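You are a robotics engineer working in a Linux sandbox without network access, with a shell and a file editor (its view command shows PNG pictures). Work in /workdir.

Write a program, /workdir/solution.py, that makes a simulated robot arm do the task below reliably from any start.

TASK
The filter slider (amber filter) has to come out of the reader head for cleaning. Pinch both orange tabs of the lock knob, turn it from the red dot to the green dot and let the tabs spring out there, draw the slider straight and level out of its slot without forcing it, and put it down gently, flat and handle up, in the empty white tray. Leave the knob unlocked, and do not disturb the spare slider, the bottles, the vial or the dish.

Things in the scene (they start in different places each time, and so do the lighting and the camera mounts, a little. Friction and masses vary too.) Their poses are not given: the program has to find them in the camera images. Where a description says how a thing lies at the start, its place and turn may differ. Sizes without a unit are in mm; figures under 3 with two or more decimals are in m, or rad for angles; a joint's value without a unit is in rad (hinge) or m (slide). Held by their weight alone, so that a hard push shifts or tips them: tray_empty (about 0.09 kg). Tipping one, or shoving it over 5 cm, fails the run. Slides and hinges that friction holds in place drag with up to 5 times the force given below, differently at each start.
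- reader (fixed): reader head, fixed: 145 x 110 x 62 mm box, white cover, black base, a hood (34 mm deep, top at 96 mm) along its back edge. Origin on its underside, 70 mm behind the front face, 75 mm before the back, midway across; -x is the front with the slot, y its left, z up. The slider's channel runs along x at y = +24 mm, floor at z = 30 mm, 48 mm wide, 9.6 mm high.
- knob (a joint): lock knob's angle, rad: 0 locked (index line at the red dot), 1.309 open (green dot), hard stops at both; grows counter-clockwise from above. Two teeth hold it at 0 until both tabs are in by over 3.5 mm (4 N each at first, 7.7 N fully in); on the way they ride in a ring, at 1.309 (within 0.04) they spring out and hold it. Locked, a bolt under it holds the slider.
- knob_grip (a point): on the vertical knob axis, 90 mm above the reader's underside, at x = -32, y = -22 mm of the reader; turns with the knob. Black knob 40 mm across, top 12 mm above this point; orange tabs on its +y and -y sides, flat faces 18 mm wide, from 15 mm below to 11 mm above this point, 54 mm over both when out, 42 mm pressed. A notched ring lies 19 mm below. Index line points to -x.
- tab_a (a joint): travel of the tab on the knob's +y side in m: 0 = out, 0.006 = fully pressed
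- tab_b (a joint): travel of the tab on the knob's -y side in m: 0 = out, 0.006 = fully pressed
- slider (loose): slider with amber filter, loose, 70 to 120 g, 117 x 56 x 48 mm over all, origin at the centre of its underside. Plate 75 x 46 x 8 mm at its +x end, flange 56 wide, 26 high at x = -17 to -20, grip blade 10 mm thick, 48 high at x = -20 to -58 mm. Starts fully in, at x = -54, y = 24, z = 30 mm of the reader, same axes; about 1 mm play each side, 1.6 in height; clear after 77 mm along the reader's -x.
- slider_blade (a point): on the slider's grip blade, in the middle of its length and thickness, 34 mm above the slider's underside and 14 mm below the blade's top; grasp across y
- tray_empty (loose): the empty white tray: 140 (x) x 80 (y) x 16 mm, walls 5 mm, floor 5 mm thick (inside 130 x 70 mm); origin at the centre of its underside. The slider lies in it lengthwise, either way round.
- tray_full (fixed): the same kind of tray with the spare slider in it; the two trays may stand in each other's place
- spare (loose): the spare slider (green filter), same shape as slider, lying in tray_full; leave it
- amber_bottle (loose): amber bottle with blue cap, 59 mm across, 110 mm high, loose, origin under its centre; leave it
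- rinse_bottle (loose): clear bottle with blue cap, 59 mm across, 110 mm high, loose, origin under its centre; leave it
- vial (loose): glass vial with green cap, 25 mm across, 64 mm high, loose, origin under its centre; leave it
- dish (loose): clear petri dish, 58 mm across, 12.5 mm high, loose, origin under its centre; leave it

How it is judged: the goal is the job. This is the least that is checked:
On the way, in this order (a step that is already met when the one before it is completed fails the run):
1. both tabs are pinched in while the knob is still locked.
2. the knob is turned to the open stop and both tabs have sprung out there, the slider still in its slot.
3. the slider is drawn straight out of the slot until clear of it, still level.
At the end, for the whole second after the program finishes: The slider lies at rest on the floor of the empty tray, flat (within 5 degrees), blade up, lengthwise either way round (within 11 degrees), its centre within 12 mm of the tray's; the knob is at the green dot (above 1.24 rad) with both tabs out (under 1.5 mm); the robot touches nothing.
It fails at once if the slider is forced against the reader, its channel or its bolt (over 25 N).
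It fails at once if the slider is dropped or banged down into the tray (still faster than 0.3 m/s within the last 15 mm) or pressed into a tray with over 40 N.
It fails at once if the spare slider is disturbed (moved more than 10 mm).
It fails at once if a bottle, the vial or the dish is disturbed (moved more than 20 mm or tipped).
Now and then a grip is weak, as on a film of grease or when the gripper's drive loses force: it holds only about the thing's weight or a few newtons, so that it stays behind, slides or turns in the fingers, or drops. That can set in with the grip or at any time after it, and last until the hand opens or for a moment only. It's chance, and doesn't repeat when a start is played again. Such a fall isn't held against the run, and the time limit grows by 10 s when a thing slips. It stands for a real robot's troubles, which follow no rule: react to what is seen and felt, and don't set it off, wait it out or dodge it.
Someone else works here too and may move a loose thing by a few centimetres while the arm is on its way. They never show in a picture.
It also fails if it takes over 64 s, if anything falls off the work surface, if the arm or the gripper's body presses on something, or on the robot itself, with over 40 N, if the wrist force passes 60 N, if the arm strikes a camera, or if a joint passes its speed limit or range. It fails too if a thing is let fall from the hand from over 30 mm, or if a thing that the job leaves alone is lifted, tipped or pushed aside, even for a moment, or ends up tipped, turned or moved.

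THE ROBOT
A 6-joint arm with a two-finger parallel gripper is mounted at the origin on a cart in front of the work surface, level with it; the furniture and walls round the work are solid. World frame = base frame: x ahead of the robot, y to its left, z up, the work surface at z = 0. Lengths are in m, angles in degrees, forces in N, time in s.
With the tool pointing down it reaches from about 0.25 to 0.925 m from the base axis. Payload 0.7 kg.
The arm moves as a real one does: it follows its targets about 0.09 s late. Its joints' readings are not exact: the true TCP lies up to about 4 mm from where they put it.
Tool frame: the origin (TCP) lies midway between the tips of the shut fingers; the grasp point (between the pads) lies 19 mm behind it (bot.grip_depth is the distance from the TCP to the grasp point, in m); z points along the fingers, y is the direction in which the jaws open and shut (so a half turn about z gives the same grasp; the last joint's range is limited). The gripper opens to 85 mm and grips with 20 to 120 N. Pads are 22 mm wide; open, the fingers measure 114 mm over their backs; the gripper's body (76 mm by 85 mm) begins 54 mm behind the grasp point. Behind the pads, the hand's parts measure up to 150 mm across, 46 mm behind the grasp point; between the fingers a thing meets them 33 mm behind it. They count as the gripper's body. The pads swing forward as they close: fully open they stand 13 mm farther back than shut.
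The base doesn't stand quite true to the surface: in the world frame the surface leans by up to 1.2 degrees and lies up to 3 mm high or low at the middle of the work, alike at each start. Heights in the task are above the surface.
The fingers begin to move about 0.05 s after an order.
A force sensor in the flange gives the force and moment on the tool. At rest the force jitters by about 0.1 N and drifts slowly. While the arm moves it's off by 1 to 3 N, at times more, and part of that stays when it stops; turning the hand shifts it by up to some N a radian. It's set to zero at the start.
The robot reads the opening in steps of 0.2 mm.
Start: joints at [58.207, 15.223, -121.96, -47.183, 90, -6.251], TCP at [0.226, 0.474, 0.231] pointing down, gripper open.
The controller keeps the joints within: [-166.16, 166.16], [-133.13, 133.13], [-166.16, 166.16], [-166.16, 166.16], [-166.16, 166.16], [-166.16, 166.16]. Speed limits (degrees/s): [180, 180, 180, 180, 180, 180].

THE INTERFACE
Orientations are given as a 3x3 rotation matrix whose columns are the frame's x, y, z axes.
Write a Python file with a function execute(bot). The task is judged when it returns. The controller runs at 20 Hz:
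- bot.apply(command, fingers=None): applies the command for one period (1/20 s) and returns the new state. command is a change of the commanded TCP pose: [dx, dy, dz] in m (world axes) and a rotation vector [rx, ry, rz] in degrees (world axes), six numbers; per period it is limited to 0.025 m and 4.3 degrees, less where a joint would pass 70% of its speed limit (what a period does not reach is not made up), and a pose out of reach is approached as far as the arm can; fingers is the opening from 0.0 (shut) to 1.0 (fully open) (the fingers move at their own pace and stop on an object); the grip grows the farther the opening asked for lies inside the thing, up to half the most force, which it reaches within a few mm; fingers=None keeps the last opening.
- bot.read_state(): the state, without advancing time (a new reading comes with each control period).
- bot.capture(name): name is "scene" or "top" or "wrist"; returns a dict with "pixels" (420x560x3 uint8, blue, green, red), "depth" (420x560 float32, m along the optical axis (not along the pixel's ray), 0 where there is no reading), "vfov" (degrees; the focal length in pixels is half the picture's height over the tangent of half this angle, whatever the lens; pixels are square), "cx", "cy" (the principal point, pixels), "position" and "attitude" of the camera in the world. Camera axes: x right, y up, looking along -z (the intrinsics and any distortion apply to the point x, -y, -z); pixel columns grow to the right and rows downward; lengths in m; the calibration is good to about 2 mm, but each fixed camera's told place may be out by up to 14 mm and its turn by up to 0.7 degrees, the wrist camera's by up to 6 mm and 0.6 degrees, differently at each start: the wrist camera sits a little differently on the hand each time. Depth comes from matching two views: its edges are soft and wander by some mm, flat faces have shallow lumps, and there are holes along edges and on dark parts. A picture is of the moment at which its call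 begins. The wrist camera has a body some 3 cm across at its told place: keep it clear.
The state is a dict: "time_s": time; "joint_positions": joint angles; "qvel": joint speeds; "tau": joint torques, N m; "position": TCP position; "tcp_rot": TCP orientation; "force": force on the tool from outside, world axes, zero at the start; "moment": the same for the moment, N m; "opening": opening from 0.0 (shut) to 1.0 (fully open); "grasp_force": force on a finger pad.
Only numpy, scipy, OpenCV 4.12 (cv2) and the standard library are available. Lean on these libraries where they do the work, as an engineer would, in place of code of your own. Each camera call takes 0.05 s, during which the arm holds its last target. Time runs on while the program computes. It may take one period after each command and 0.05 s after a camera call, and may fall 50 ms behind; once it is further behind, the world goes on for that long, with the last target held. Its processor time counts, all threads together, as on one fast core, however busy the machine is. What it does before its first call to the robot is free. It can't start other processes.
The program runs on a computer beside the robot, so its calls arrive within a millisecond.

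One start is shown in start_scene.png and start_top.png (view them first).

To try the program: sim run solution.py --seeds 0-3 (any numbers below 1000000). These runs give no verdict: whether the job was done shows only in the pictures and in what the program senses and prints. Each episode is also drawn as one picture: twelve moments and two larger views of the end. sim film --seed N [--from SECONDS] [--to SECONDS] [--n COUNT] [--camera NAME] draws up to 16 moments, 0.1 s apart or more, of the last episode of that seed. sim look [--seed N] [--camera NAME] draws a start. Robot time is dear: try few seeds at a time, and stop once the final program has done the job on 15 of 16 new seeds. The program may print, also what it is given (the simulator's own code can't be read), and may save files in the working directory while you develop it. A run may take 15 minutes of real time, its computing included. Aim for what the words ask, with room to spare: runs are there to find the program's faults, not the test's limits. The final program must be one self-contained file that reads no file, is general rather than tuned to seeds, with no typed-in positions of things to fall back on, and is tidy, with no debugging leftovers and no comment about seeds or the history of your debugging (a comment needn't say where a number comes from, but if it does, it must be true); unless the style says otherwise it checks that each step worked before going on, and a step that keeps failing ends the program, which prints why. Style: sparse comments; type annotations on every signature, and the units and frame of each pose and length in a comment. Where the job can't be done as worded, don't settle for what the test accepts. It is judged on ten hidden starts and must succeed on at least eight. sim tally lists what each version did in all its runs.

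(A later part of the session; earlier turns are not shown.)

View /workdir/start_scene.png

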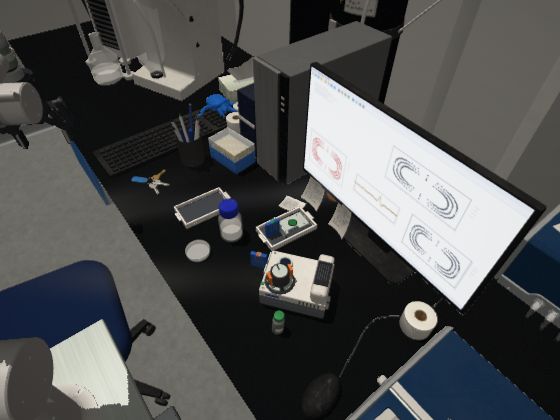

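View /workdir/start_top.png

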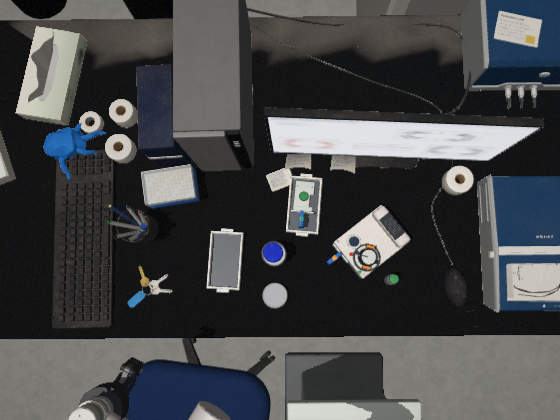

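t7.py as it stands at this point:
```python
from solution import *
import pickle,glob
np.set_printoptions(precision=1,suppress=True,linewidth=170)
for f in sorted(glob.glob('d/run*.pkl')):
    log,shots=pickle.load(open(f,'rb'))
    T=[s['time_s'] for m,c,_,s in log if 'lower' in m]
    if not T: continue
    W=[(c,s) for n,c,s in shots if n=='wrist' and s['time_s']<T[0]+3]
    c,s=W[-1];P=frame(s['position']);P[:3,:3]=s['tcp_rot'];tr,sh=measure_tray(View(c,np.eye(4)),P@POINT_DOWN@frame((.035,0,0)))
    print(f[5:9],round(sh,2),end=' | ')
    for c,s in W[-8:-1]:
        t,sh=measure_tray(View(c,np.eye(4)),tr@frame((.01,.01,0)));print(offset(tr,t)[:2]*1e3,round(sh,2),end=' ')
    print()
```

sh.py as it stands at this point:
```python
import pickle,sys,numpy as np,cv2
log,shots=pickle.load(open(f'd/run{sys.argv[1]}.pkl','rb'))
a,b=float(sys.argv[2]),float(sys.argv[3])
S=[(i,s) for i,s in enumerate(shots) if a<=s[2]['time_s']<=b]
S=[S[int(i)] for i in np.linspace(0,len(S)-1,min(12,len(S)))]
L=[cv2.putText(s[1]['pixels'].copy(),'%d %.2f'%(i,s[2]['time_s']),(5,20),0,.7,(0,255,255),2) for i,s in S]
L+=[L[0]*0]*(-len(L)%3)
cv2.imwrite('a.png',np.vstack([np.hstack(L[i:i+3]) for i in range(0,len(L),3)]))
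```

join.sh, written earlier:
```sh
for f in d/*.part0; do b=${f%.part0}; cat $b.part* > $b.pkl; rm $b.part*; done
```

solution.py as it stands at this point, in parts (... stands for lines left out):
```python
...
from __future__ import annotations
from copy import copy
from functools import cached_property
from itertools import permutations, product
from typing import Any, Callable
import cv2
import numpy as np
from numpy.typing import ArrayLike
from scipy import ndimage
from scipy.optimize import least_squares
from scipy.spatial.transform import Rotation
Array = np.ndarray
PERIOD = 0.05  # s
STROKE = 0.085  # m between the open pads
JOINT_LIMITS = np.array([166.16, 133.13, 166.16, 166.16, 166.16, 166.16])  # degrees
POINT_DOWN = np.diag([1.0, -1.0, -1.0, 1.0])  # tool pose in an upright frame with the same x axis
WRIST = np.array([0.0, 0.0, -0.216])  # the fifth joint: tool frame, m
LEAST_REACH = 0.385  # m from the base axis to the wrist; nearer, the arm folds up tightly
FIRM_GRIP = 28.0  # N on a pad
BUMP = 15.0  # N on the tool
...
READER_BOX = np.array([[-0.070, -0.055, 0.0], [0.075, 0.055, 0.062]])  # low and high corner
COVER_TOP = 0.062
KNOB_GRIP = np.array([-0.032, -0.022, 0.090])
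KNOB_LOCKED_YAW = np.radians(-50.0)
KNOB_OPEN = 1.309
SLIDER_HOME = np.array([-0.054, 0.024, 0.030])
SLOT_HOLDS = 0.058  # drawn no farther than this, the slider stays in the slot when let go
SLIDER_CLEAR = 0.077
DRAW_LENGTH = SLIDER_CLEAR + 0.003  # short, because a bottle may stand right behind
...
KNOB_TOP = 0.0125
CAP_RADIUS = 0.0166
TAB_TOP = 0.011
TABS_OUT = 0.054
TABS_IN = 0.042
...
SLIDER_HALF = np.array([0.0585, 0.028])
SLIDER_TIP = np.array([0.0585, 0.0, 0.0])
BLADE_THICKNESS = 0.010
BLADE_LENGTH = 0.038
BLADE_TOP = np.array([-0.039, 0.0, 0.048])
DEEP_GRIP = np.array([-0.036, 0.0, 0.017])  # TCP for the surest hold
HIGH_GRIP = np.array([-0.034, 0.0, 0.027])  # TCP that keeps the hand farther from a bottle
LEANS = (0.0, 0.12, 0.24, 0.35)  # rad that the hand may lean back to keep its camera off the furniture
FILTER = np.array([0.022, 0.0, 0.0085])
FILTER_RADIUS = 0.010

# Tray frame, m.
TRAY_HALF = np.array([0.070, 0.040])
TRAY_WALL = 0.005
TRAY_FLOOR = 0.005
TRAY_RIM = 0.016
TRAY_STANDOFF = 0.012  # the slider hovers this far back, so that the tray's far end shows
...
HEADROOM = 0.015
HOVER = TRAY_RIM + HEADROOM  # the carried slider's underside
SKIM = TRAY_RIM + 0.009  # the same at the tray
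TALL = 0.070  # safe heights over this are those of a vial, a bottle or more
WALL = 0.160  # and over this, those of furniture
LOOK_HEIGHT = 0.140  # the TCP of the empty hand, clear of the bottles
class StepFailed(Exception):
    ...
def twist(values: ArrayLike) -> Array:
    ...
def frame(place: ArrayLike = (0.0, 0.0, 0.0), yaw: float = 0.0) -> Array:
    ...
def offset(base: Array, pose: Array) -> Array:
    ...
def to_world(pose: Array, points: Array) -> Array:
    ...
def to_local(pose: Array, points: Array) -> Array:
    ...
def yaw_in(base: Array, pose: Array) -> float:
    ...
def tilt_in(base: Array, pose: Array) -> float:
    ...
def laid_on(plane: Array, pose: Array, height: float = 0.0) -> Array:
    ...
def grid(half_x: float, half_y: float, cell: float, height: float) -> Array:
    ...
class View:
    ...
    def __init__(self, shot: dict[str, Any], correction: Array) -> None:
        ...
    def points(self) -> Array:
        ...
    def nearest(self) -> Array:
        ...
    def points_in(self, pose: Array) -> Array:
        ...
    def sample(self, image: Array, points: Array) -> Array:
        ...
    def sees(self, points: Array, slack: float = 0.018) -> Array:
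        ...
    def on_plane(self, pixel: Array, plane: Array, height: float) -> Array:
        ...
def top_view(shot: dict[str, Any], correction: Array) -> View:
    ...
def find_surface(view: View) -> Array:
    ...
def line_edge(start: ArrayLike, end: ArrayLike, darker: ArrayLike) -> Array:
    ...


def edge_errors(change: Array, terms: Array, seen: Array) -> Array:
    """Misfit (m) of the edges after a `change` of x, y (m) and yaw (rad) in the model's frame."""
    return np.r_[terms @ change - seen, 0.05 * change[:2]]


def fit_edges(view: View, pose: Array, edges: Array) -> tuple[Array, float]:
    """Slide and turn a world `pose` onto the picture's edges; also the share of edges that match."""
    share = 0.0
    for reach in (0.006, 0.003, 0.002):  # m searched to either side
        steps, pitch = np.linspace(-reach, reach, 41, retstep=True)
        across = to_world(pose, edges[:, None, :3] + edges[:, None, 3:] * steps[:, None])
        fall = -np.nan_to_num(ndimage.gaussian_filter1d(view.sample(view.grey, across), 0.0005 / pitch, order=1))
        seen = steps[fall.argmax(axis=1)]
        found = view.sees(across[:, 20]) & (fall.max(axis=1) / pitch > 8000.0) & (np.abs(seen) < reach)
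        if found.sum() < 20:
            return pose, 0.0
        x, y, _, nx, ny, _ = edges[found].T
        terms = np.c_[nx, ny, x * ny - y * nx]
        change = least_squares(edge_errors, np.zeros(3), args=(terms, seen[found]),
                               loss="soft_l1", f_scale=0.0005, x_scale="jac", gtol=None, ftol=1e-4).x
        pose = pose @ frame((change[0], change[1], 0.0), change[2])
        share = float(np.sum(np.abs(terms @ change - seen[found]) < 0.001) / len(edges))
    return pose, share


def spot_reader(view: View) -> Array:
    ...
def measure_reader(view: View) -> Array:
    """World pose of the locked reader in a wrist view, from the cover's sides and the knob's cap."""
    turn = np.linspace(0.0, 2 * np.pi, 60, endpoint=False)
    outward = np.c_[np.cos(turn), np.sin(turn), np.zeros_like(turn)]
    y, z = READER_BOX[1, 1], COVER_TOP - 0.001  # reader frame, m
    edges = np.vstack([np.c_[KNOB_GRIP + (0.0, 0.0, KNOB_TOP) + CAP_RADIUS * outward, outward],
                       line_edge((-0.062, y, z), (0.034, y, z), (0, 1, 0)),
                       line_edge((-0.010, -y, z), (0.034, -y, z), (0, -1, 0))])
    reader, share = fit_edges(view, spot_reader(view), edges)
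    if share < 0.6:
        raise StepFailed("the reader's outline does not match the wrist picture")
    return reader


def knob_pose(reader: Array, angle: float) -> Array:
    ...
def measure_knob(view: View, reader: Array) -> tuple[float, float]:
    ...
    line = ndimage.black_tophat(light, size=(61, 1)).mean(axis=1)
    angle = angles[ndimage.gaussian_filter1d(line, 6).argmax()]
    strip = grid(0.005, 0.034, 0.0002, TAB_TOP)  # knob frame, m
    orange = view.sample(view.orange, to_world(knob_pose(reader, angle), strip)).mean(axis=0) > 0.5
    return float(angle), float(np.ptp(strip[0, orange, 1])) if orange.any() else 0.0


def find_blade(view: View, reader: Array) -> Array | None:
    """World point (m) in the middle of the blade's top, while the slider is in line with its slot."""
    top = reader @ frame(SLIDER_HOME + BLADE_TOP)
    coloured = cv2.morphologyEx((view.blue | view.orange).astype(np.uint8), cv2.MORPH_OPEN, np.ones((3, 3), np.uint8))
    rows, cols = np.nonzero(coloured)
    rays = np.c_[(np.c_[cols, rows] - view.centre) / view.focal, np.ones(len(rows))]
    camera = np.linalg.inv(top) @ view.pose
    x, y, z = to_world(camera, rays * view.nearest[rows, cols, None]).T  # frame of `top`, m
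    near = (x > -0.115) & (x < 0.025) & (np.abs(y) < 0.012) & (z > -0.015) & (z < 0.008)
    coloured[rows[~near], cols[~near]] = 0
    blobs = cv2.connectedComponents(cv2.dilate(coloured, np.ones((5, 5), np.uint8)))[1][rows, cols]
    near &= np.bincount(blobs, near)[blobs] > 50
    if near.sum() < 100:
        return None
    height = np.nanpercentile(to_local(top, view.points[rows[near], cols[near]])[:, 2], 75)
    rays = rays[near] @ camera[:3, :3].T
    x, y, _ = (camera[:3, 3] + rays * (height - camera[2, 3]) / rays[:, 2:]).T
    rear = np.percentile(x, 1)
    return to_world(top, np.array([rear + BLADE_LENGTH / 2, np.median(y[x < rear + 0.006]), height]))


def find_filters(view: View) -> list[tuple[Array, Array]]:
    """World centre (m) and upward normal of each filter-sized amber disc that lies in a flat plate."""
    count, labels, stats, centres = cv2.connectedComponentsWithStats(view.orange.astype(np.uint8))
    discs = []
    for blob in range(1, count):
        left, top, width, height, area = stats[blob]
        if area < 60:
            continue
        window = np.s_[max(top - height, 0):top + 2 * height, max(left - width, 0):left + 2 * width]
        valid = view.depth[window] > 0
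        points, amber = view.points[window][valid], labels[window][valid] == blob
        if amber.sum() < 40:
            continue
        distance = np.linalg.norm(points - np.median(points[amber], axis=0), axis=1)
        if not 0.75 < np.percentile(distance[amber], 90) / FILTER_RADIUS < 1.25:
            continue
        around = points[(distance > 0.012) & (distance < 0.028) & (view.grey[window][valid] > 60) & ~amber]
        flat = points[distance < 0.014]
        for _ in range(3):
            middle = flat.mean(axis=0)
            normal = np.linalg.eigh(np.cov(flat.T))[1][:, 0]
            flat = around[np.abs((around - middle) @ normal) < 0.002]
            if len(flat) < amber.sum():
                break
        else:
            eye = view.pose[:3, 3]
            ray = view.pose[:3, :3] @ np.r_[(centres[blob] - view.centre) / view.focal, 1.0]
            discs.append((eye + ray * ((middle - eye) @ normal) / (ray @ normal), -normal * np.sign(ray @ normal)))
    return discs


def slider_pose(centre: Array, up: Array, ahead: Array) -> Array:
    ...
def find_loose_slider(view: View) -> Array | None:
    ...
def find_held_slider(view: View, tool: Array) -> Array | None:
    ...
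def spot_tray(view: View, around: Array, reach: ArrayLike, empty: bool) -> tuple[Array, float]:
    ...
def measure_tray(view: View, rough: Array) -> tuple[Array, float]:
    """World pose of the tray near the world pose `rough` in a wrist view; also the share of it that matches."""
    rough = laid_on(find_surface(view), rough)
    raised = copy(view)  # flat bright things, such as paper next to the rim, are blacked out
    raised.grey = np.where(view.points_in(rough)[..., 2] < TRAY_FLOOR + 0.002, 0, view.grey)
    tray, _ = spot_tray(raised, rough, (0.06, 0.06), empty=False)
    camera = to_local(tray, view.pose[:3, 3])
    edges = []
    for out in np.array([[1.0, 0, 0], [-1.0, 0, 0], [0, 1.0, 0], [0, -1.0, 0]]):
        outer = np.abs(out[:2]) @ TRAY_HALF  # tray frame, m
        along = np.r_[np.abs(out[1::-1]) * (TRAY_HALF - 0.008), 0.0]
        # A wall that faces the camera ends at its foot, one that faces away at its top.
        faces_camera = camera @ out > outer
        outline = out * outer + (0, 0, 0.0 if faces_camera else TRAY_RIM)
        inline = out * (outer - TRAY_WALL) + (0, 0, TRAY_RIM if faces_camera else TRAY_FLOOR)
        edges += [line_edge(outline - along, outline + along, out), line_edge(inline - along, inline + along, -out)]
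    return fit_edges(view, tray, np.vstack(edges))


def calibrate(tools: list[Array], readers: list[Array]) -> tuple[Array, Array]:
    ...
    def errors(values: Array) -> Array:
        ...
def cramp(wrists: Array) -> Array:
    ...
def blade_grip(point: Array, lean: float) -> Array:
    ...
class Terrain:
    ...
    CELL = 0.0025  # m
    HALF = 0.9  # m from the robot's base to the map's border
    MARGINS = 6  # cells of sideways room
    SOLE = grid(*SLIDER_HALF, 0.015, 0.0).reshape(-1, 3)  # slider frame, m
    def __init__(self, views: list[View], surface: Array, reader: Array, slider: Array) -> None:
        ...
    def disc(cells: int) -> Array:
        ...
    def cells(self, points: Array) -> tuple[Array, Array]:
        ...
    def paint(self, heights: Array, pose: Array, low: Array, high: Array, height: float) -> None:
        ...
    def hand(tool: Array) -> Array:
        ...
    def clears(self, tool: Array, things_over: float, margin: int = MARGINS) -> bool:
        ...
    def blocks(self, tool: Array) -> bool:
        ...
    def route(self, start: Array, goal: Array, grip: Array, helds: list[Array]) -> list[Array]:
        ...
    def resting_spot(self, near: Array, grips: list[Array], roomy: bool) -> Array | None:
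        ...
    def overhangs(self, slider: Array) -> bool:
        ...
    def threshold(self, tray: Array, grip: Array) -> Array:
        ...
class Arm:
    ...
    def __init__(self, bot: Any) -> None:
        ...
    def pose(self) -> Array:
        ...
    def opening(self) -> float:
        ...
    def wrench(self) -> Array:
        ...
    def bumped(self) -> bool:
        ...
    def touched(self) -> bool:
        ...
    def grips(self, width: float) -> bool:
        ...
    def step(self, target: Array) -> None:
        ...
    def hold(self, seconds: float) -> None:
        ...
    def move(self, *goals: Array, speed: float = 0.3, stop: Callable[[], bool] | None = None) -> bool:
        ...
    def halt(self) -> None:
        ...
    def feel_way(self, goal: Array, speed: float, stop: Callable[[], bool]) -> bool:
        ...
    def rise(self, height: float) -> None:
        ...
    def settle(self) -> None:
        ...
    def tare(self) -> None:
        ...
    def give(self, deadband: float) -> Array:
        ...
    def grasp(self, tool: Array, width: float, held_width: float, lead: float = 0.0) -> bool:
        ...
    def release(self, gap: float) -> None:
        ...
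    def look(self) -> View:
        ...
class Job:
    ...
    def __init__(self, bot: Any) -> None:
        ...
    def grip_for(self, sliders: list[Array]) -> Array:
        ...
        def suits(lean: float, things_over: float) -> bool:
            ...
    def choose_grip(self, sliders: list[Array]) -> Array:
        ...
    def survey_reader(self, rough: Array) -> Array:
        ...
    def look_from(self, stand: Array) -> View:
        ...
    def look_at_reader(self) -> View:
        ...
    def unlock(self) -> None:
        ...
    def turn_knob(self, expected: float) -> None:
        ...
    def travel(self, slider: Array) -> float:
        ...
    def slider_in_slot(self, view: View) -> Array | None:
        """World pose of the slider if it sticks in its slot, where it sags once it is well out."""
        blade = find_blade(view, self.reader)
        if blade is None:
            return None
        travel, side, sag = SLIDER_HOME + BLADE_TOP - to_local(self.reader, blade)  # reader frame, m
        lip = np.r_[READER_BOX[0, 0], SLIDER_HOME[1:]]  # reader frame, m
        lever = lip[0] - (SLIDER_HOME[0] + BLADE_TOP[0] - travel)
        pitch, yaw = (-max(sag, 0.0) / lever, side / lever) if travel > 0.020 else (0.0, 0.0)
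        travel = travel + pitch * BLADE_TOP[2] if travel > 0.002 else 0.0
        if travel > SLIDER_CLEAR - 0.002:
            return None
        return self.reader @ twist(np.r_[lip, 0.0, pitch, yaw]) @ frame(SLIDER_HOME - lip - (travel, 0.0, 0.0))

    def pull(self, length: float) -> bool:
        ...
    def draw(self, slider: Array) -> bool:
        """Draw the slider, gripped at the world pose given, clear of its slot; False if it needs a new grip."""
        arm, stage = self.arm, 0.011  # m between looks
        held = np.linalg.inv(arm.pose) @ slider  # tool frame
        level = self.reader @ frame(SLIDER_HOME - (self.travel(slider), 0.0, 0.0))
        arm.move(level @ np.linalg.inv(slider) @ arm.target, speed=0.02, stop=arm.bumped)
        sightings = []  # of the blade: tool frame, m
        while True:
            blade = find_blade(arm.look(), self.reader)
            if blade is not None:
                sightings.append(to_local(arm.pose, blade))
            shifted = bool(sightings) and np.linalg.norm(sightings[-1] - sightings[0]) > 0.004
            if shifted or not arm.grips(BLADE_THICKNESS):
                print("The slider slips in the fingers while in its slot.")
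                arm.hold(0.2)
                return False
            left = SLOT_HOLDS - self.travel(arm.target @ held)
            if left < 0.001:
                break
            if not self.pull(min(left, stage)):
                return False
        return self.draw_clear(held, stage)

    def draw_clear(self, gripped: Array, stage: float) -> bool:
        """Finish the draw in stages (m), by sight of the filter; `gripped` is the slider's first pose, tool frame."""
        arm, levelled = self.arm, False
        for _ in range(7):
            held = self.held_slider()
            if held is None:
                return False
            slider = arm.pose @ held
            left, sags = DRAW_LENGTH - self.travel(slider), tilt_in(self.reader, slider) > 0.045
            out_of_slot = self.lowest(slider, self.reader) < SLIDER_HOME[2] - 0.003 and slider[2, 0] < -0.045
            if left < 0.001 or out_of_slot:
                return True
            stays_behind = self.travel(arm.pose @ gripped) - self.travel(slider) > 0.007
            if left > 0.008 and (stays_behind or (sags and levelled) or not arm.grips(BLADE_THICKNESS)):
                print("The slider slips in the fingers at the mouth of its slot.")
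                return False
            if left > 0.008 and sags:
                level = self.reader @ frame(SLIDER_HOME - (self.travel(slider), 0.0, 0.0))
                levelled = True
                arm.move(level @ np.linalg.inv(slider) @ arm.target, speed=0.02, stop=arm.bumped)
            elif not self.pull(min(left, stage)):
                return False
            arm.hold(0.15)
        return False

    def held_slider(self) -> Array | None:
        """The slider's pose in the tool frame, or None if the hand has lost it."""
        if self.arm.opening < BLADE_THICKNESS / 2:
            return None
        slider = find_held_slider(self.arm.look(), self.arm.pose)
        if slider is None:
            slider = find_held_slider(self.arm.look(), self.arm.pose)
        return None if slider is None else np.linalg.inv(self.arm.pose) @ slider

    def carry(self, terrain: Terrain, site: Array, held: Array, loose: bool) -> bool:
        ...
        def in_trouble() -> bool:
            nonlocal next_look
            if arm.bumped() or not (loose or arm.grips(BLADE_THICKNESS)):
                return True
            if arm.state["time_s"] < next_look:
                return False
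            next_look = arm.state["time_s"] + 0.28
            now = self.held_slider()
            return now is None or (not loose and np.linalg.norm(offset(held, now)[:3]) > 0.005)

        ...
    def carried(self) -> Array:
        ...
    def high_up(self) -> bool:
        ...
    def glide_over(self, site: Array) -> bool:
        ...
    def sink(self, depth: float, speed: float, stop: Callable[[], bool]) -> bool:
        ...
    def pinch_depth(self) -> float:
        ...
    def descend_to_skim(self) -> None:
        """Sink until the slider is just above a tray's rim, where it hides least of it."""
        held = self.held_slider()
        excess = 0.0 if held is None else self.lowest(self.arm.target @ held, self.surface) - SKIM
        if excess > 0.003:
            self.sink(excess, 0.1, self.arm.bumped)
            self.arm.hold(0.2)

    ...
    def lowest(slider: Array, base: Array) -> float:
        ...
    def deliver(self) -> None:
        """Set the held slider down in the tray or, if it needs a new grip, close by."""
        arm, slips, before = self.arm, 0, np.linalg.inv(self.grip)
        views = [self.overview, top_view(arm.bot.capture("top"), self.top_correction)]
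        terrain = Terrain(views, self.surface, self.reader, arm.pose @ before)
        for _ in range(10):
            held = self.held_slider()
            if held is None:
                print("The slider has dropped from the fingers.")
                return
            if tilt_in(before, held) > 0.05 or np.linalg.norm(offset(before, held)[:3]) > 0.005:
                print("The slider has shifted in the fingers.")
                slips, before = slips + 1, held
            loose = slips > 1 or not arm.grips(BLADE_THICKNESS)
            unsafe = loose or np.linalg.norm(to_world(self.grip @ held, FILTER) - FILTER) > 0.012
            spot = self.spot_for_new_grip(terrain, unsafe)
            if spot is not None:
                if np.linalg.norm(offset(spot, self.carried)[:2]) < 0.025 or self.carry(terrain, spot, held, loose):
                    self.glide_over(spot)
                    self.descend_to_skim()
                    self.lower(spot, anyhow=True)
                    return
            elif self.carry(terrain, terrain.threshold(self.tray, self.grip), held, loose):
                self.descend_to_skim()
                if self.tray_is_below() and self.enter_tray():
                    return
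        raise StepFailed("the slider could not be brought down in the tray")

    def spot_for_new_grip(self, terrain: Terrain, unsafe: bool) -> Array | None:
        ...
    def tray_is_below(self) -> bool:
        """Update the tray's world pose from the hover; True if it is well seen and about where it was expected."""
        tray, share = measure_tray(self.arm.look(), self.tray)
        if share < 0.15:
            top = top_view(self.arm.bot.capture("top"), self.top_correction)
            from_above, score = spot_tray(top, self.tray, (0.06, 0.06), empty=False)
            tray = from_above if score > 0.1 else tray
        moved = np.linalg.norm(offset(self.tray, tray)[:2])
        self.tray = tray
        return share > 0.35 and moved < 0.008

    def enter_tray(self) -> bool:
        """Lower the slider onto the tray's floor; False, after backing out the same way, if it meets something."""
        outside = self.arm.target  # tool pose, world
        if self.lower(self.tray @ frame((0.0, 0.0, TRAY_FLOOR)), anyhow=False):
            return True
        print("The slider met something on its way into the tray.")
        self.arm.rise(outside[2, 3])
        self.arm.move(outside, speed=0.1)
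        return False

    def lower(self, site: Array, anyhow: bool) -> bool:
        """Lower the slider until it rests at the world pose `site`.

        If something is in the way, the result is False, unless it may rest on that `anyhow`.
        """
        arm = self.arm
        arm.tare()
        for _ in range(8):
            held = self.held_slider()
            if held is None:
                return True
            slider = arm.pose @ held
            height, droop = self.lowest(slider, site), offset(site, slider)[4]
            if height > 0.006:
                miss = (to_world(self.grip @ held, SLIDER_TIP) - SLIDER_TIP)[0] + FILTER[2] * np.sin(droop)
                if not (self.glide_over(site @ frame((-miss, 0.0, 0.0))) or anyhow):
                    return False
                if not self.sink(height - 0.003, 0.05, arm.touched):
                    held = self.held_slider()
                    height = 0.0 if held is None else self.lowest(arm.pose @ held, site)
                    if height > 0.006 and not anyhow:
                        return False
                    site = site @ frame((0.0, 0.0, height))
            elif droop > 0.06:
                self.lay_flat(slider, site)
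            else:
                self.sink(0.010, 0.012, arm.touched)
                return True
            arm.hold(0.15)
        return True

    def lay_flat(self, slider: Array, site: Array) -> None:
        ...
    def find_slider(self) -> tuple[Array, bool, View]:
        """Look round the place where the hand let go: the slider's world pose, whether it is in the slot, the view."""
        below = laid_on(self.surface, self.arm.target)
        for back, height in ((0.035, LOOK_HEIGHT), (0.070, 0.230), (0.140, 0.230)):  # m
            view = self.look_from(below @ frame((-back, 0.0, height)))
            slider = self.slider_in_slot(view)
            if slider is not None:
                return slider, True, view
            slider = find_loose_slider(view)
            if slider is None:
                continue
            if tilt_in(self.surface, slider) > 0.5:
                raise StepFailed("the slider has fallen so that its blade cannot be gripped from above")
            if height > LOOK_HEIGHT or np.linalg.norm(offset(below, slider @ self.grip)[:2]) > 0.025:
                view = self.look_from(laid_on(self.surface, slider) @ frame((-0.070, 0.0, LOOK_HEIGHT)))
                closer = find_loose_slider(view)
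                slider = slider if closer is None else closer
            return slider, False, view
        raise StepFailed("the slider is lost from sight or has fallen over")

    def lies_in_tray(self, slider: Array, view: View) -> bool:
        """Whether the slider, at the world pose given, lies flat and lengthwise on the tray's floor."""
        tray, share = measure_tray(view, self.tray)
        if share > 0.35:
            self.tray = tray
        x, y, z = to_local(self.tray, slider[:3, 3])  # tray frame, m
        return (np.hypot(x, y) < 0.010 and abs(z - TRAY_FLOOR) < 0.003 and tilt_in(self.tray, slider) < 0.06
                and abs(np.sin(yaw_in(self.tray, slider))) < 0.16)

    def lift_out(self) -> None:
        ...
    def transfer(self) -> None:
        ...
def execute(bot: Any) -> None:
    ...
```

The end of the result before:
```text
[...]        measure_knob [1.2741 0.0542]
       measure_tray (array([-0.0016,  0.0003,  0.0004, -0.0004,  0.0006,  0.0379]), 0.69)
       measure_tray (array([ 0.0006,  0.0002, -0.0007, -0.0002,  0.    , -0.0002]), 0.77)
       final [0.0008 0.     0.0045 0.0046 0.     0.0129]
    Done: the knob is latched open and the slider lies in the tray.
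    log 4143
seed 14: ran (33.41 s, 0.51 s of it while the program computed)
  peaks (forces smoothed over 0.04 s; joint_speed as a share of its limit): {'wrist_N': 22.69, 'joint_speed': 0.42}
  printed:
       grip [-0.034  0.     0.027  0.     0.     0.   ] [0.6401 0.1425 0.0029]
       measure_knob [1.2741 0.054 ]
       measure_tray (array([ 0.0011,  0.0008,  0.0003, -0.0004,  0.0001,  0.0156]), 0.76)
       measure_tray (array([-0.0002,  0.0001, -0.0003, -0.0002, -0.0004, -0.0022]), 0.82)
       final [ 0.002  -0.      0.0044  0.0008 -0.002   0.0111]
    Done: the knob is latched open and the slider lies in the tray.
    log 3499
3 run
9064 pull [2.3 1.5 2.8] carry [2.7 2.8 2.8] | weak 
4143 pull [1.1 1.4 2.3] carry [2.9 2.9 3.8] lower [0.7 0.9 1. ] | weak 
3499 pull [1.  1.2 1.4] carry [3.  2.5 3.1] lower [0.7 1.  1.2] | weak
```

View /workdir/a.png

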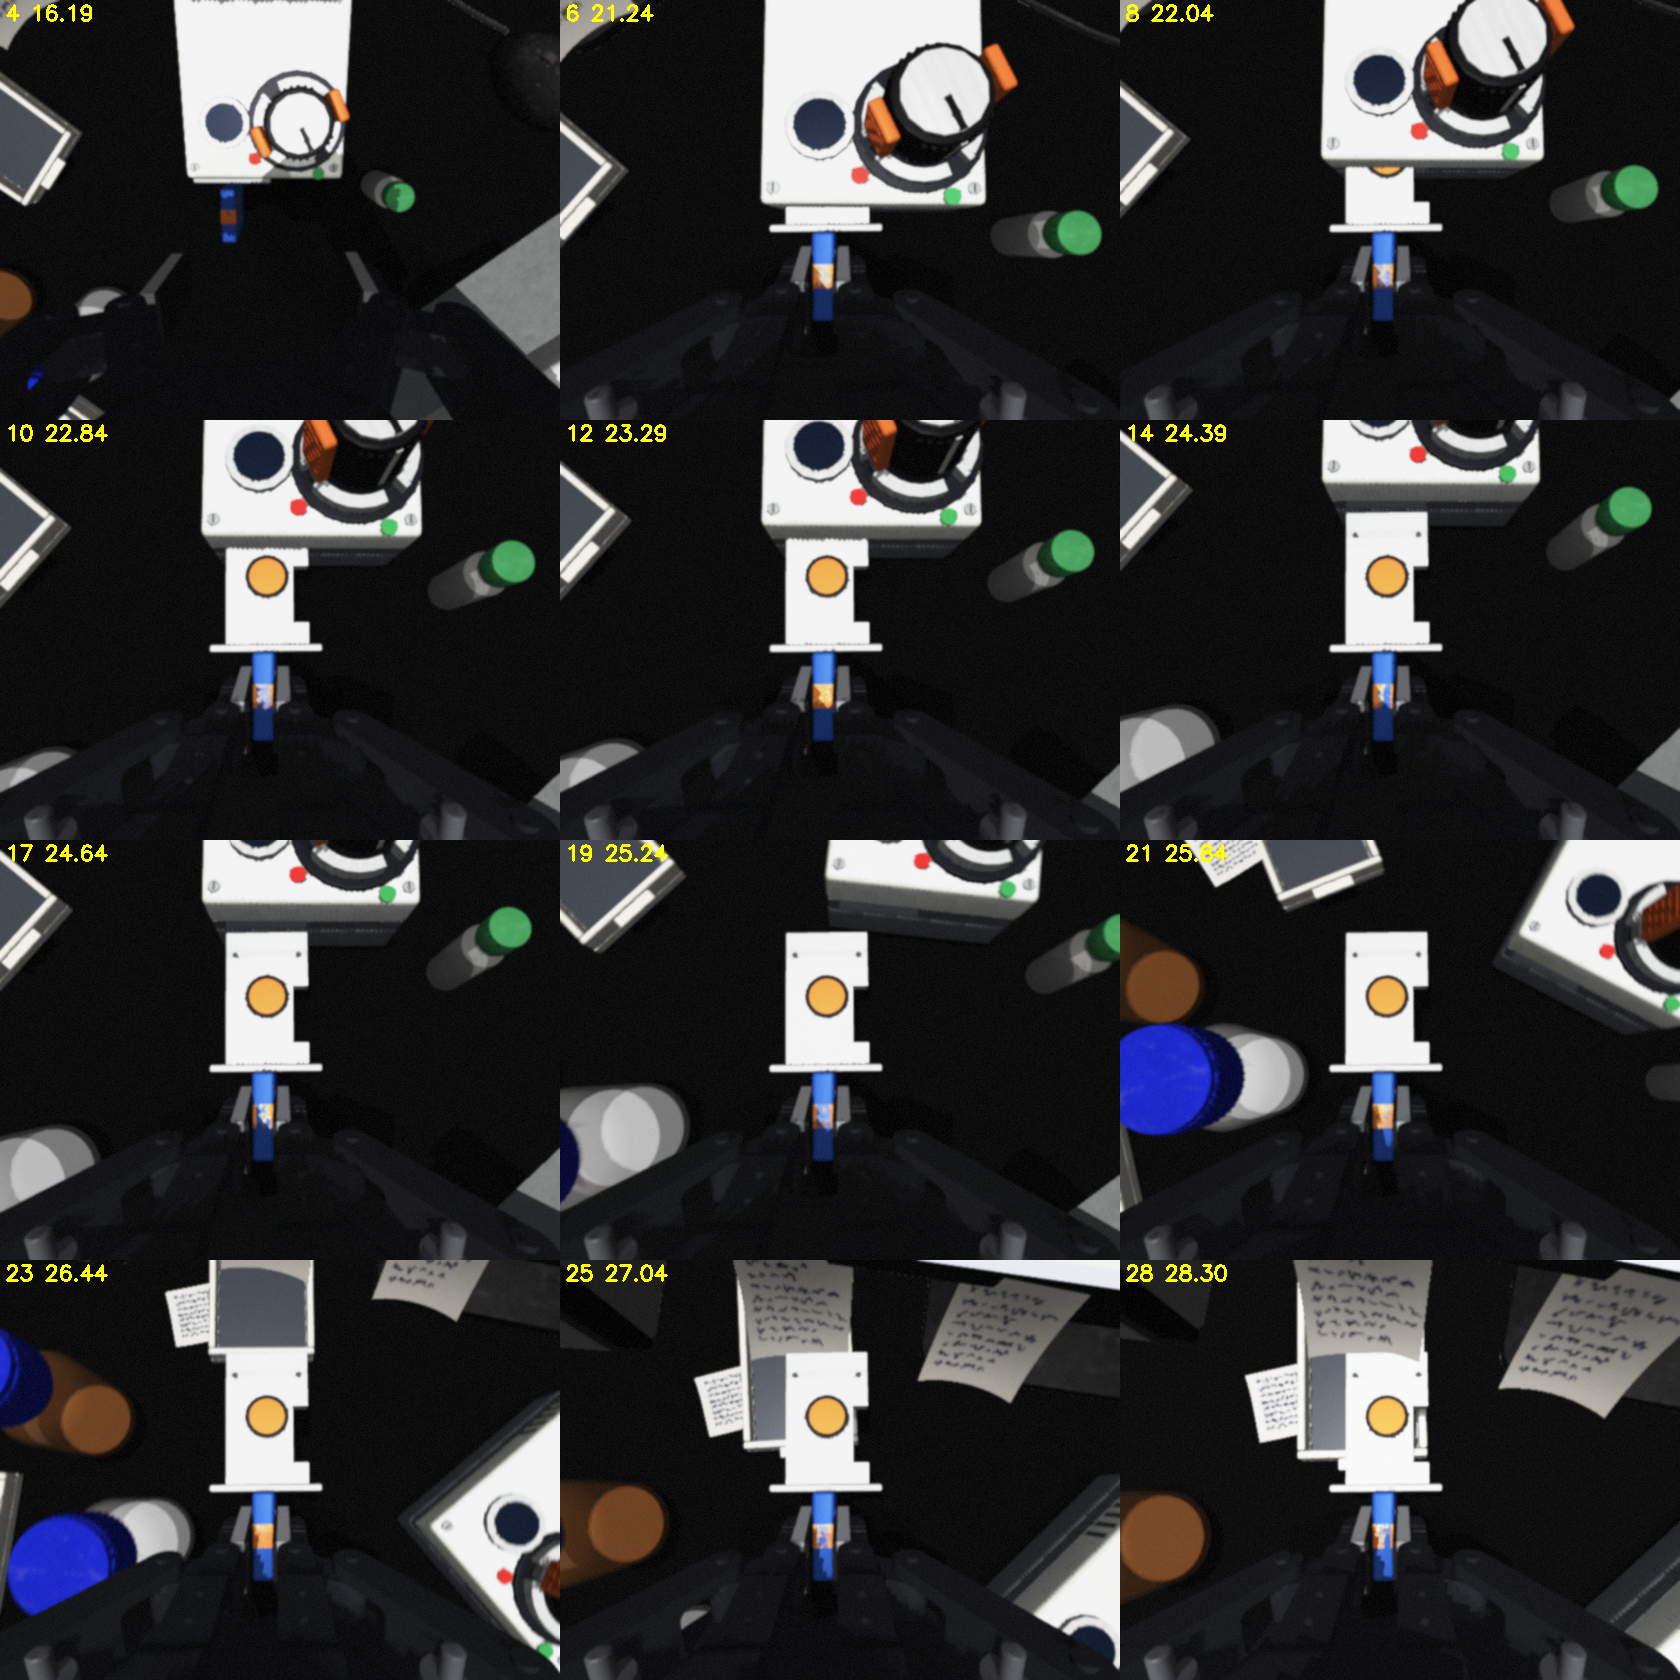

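```bash
cd /workdir; python3 - <<'E'
s=open('solution.py').read()
def rep(a,b):
    global s
    assert s.count(a)==1,(s.count(a),a); s=s.replace(a,b)
rep("(0.0, 0.12, 0.24, 0.35)","(0.0, 0.14, 0.28, 0.40)")
rep('''edges: Array) -> tuple[Array, float]:
    """Slide and turn a world `pose` onto the picture's edges; also the share of edges that match."""
    share = 0.0
''','''edges: Array) -> tuple[Array, Array, Array]:
    """Slide and turn a world `pose` onto the picture's edges; also which edges match and which are in sight."""
''')
rep('''        found = view.sees(across[:, 20]) & (fall''','''        in_sight = view.sees(across[:, 20])
        found = in_sight & (fall''')
rep("            return pose, 0.0\n","            return pose, np.zeros_like(found), in_sight\n")
rep('''        share = float(np.sum(np.abs(terms @ change - seen[found]) < 0.001) / len(edges))
    return pose, share''','''        found[found] = np.abs(terms @ change - seen[found]) < 0.001
    return pose, found, in_sight''')
rep('''    reader, share = fit_edges(view, spot_reader(view), edges)
    if share < 0.6:''','''    reader, matched, _ = fit_edges(view, spot_reader(view), edges)
    if matched.mean() < 0.6:''')
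rep("also the share of it that matches.","also how sure that is, 0 to 1.")
rep('''    return fit_edges(view, tray, np.vstack(edges))
''','''    edges = np.vstack(edges)
    tray, matched, in_sight = fit_edges(view, tray, edges)
    on_ends, on_sides = np.abs(edges[matched, 3:5]).sum(axis=0)
    return tray, float(min(on_ends / 20, on_sides / 50, matched.sum() / max(in_sight.sum(), 1)))
''')
rep("        tray, share = measure_tray(self.arm.look(), self.tray)\n        if share < 0.15:","        tray, sureness = measure_tray(self.arm.look(), self.tray)\n        if sureness < 0.3:")
rep("return share > 0.35 and","return sureness > 0.5 and")
rep("        tray, share = measure_tray(view, self.tray)\n        if share > 0.35:","        tray, sureness = measure_tray(view, self.tray)\n        if sureness > 0.5:")
rep('''def find_blade(view: View, reader: Array) -> Array | None:
    """World point (m) in the middle of the blade's top, while the slider is in line with its slot."""
    top = reader @ frame(SLIDER_HOME + BLADE_TOP)''','''def find_blade(view: View, slider: Array) -> Array | None:
    """World point (m) in the middle of the blade's top, with the slider at or behind the world pose given."""
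    top = slider @ frame(BLADE_TOP)''')
rep("find_blade(view, self.reader)","find_blade(view, self.reader @ frame(SLIDER_HOME))")
rep("find_blade(arm.look(), self.reader)","find_blade(arm.look(), self.reader @ frame(SLIDER_HOME))")
rep('''            slider = find_loose_slider(view)
            if slider is None:
                continue
''','''            slider = find_loose_slider(view)
            if slider is None:
                slider = self.hidden_slider(view)
                if slider is None:
                    continue
                return slider, False, view
''')
rep('''    def lies_in_tray''','''    def hidden_slider(self, view: View) -> Array | None:
        """World pose of the slider, by its blade alone, if it lies in the tray with its filter out of sight."""
        placed = self.tray @ frame((0.0, 0.0, TRAY_FLOOR))
        blade = find_blade(view, placed)
        if blade is None or view.sees(to_world(placed, grid(FILTER_RADIUS, FILTER_RADIUS, 0.01, 0.0) + FILTER)).all():
            return None
        return placed @ frame(to_local(placed, blade) - BLADE_TOP)

    def lies_in_tray''')
rep('''    def lower(self, site: Array, anyhow: bool) -> bool:
        """Lower the slider until''','''    def lower(self, site: Array, held: Array, anyhow: bool) -> bool:
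        """Lower the slider (`held`, tool frame) until''')
rep('''            held = self.held_slider()
            if held is None:
                return True
''','''            held = self.held_slider(held)
            if held is None:
                return True
''')
rep('''                    held = self.held_slider()
                    height''','''                    held = self.held_slider(held)
                    height''')
rep("self.lower(spot, anyhow","self.lower(spot, held, anyhow")
rep("TRAY_FLOOR)), anyhow=False)","TRAY_FLOOR)), held, anyhow=False)")
rep("self.enter_tray()","self.enter_tray(held)")
rep('''    def enter_tray(self) -> bool:
        """Lower the slider onto the tray's floor; False, after backing out the same way, if it meets something."""''','''    def enter_tray(self, held: Array) -> bool:
        """Lower the slider (`held`, tool frame) into the tray; False, after backing out, if it meets something."""''')
i=s.index("    def held_slider");j=s.index("    def carry")
s=s[:i]+'''    def held_slider(self, last: Array | None = None) -> Array | None:
        """The slider's pose in the tool frame, or None if the hand has lost it.

        The `last` pose (tool frame) stands if the filter is out of sight but the grip is firm.
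        """
        if self.arm.opening < BLADE_THICKNESS / 2:
            return None
        for _ in range(2):
            slider = find_held_slider(self.arm.look(), self.arm.pose)
            if slider is not None:
                return np.linalg.inv(self.arm.pose) @ slider
        return last if self.arm.grips(BLADE_THICKNESS) else None

'''+s[j:]
rep("            now = self.held_slider()","            now = self.held_slider(held)")
rep('''            held = self.held_slider()
            if held is None:
                print("The slider has dropped''','''            held = self.held_slider(before)
            if held is None:
                print("The slider has dropped''')
rep("if not 0.75 < np.percentile(distance[amber], 90) / FILTER_RADIUS < 1.25:","spread = np.sqrt(np.linalg.eigvalsh(np.cov(points[amber].T))[1:])  # half the radius for a whole disc\n        if np.any(np.abs(2 * spread / FILTER_RADIUS - 1) > 0.2):")
open('solution.py','w').write(s)
E
awk 'length>120' solution.py; python3 t7.py; python3 - <<'E'
import solution as N, v1 as O, pickle,glob,numpy as np
for f in sorted(glob.glob('/workdir/d/run*.pkl')):
    log,shots=pickle.load(open(f,'rb'));r=[]
    for i,(n,c,s) in enumerate(shots):
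        if n=='wrist':
            v=N.View(c,np.eye(4));a,b=len(N.find_filters(v)),len(O.find_filters(v))
            if a!=b:r.append((i,a,b))
    print(f[-8:-4],r,end=';')
    if '9064' in f: print(N.measure_tray(N.View(shots[-2][1],np.eye(4)),N.frame((.72,.13,0),.2)))
E
cat solution.py dbg.py h.py > dev.py; sim run dev.py --seeds 105 | grep -v "calibrate"; sh join.sh;python3 sh.py 9064 26 60; sed -i 's/^FORCE=0/FORCE=1/' dev.py; sim run dev.py --seeds 105 | grep -v "calibrate"
```

View /workdir/a.png

```text
0915 0.88 | [-2.6 -0.3] 0.9 [-2.6 -0.3] 0.92 [ 0.8 -0.2] 0.89 [-0.  -0.3] 0.75 [-0.1 -0.2] 0.73 [ 0.1 -0.2] 0.73 [ 0.1 -0.2] 0.74 
2034 0.16 | [ 70. -50.] 0.0 [ 70. -45.] 0.0 [ 70. -50.] 0.0 [63.4 -7.6] 0.0 [65.4 -5.8] 0.0 [ 26.3 -35.1] 0.06 [ 23.7 -32.6] 0.06 
2836 0.85 | [0.1 0.3] 0.81 [4.4 1.8] 0.56 [1.5 0.8] 0.63 [0.1 1.2] 0.77 [-0.6  0.3] 0.45 [-0.7  0.3] 0.55 [-0.6  0.3] 0.6 
3499 0.74 | [0.6 0.6] 0.93 [0.8 0.2] 0.65 [1.2 0.2] 0.25 [0.3 0.2] 0.92 [0.3 0.1] 0.88 [0.2 0. ] 0.9 [0.2 0.1] 0.88 
3834 0.79 | [0.5 0.5] 0.71 [-0.2  0.7] 0.88 [-0.8  0.5] 0.94 [-1.4  0. ] 0.88 [-0.4 -0.2] 0.66 [-0.4 -0.3] 0.65 [-0.2 -0.1] 0.76 
4143 0.87 | [-2.   1.1] 0.35 [-1.4  0.8] 0.45 [-0.6  0.5] 0.1 [-1.2  0.2] 0.96 [-1.1  0.2] 0.94 [-1.3  0.1] 0.95 [-1.3  0.1] 0.95 
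4150 0.0 | [41.3 -0. ] 0.97 [41.5 -0.1] 0.93 [41.5 -0.1] 0.93 [40.9 -0.3] 0.94 [41.4 -0.1] 0.95 [41.3 -0. ] 0.99 [41.4  0. ] 0.96 
4361 0.86 | [-0.4 -0.2] 0.99 [-0.3 -0.2] 0.99 [0.1 0.2] 0.85 [0.1 0.1] 0.83 [0.1 0.1] 0.84 [-0.  0.] 0.88 [-0.  0.] 0.88 
5444 0.75 | [-0.3  0.5] 0.1 [-0.1  0.1] 0.8 [-0.1  0.1] 0.8 [-0.1  0.1] 0.8 [0.1 0. ] 0.5 [-0.1  0.1] 0.77 [0.2 0.1] 0.72 
5888 0.23 | [-50. -50.] 0.0 [-47.5 -50. ] 0.0 [-50.   -2.5] 0.0 [-50.  30.] 0.0 [-20.7   0.1] 0.0 [-19.8   0.8] 0.16 [-54.7   6.7] 0.1 
6802 0.72 | [-2. -0.] 0.65 [-2. -0.] 0.67 [-2.2 -0. ] 0.67 [1.5 0. ] 0.67 [-0.8 -0.1] 0.74 [-0.8 -0.1] 0.76 [-0.8 -0.1] 0.74 
7650 0.89 | [-2.2 -0.7] 0.8 [-1.8 -0.3] 0.99 [-1.1 -0.2] 0.65 [-1.8 -0.2] 0.91 [-1.8 -0.2] 0.91 [-1.8 -0.2] 0.92 [-1.8 -0.2] 0.92 
7829 0.15 | [72.2 -6.1] 0.0 [73.2 -7.4] 0.0 [73.2 -8.6] 0.0 [70.  62.5] 0.0 [72.2 70.5] 0.34 [72.8 70.4] 0.99 [72.1 69.8] 0.89 
8120 0.0 | [33.4 -0. ] 0.98 [33.   0.3] 0.85 [32.8  0.1] 0.92 [32.8  0.1] 0.88 [32.8  0.1] 0.92 [32.9 -0.1] 0.94 [32.9 -0.1] 0.94 
9446 0.72 | [-2.6  1.5] 0.95 [-2.5  1. ] 0.94 [-1.5  0.5] 0.92 [-1.4  0.3] 0.87 [-1.5  0.1] 0.87 [-0.6  0.1] 0.83 [-0.6  0.1] 0.83 
0915 [(2, 0, 1), (6, 0, 1), (7, 0, 1), (8, 1, 2), (9, 0, 1), (28, 1, 2)];1806 [(7, 0, 1), (8, 0, 1), (9, 0, 2)];2034 [(5, 0, 1), (6, 0, 1), (7, 0, 1)];2836 [(4, 1, 2), (5, 0, 1), (7, 0, 2), (8, 0, 2), (9, 0, 1)];3441 [(2, 0, 1), (10, 0, 2), (11, 1, 2)];3499 [(7, 1, 0), (8, 1, 2), (13, 1, 2), (20, 1, 2), (22, 1, 2), (23, 1, 2)];3834 [(4, 0, 1), (6, 0, 1), (7, 0, 1), (8, 1, 2), (9, 1, 3)];4143 [(8, 0, 1), (9, 1, 2)];4150 [(4, 0, 1), (6, 0, 1), (7, 1, 2), (8, 1, 2), (9, 0, 1)];4361 [(2, 0, 1), (6, 0, 2), (7, 0, 1), (9, 0, 1)];5444 [(2, 0, 1), (9, 0, 1), (12, 1, 2)];5888 [(7, 0, 1), (8, 1, 2), (9, 0, 1), (20, 1, 2)];6802 [(2, 0, 1), (4, 0, 1)];7650 [(2, 0, 1), (6, 1, 2), (7, 1, 2), (8, 1, 0), (9, 0, 1)];7829 [(7, 1, 2), (9, 0, 1)];8120 [(6, 0, 1), (7, 1, 3), (21, 1, 2), (24, 1, 2)];9064 [(2, 0, 1), (5, 0, 1), (6, 0, 1), (7, 0, 1), (8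, 0, 1), (9, 1, 2), (24, 1, 2), (25, 1, 2)];(array([[ 0.98549138, -0.16948349,  0.00906046,  0.72647502],
       [ 0.16942676,  0.98551997,  0.0067061 ,  0.13342252],
       [-0.01006583, -0.00507372,  0.99993647,  0.00325024],
       [ 0.        ,  0.        ,  0.        ,  1.        ]]), 0.6220472440944882)
9446 [(8, 0, 3), (11, 1, 2), (22, 1, 2)];seed 105: ran (39.03 s, 0.63 s of it while the program computed)
  peaks (forces smoothed over 0.04 s; joint_speed as a share of its limit): {'wrist_N': 23.52, 'joint_speed': 0.42}; upsets: ['tray_empty was moved 29 mm at 26.6 s']
  printed:
       grip [-0.036  0.     0.017  0.    -0.4    0.   ] [0.7076 0.1175 0.0029]
       measure_knob [1.2479 0.0542]
       measure_tray (array([ 0.019 ,  0.0176, -0.0001, -0.0058,  0.0001,  0.0155]), 0.75)
       measure_tray (array([ 0.0003,  0.0001,  0.0001,  0.    , -0.0001,  0.0087]), 0.64)
       measure_tray (array([ 0.0003,  0.0012, -0.0001,  0.0057, -0.0001,  0.0138]), 0.56)
       final [ 0.0033 -0.0017  0.0049 -0.0057  0.0001 -0.0138]
    Done: the knob is latched open and the slider lies in the tray.
    log 9064
seed 105 drawn, picture: /workdir/pics/film_73_105.png
1 run
seed 105: ran (63.43 s, 0.78 s of it while the program computed)
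  peaks (forces smoothed over 0.04 s; joint_speed as a share of its limit): {'wrist_N': 16.97, 'joint_speed': 0.42}; upsets: ['tray_empty was moved 29 mm at 51.0 s']
  printed:
       grip [-0.036  0.     0.017  0.     0.     0.   ] [0.7076 0.1175 0.0029]
       measure_knob [1.2392 0.0546]
    The hand must lean farther back to reach the tray.
       measure_tray (array([-0.029 , -0.0199, -0.0001, -0.0005, -0.    , -1.4349]), 0.32)
       final [-0.2589 -0.0335 -0.0007  0.0046 -0.0014 -0.8166]
       grip [-0.036  0.     0.017  0.    -0.4    0.   ] [0.7076 0.1175 0.0029]
    The fingers have no firm hold.
    The slider has shifted in the fingers.
       measure_tray (array([-0.04  , -0.025 , -0.0002, -0.0005,  0.0004, -1.5708]), 0.0)
       final [-0.2487 -0.0264 -0.0007  0.0033 -0.0024 -0.7329]
       grip [-0.036  0.     0.017  0.    -0.4    0.   ] [0.7076 0.1175 0.0029]
       measure_tray (array([ 0.0188,  0.0178, -0.0001, -0.0059, -0.0002,  0.0074]), 0.61)
       measure_tray (array([ 0.0006, -0.0001,  0.0001,  0.    ,  0.0004,  0.0164]), 0.63)
       measure_tray (array([ 0.0003,  0.0011, -0.0002,  0.0058,  0.0001,  0.0123]), 0.55)
       final [ 0.0038 -0.0014  0.0048 -0.0058 -0.0001 -0.0123]
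    Done: the knob is latched open and the slider lies in the tray.
    log 9064
seed 105 drawn, picture: /workdir/pics/film_74_105.png
1 run
```

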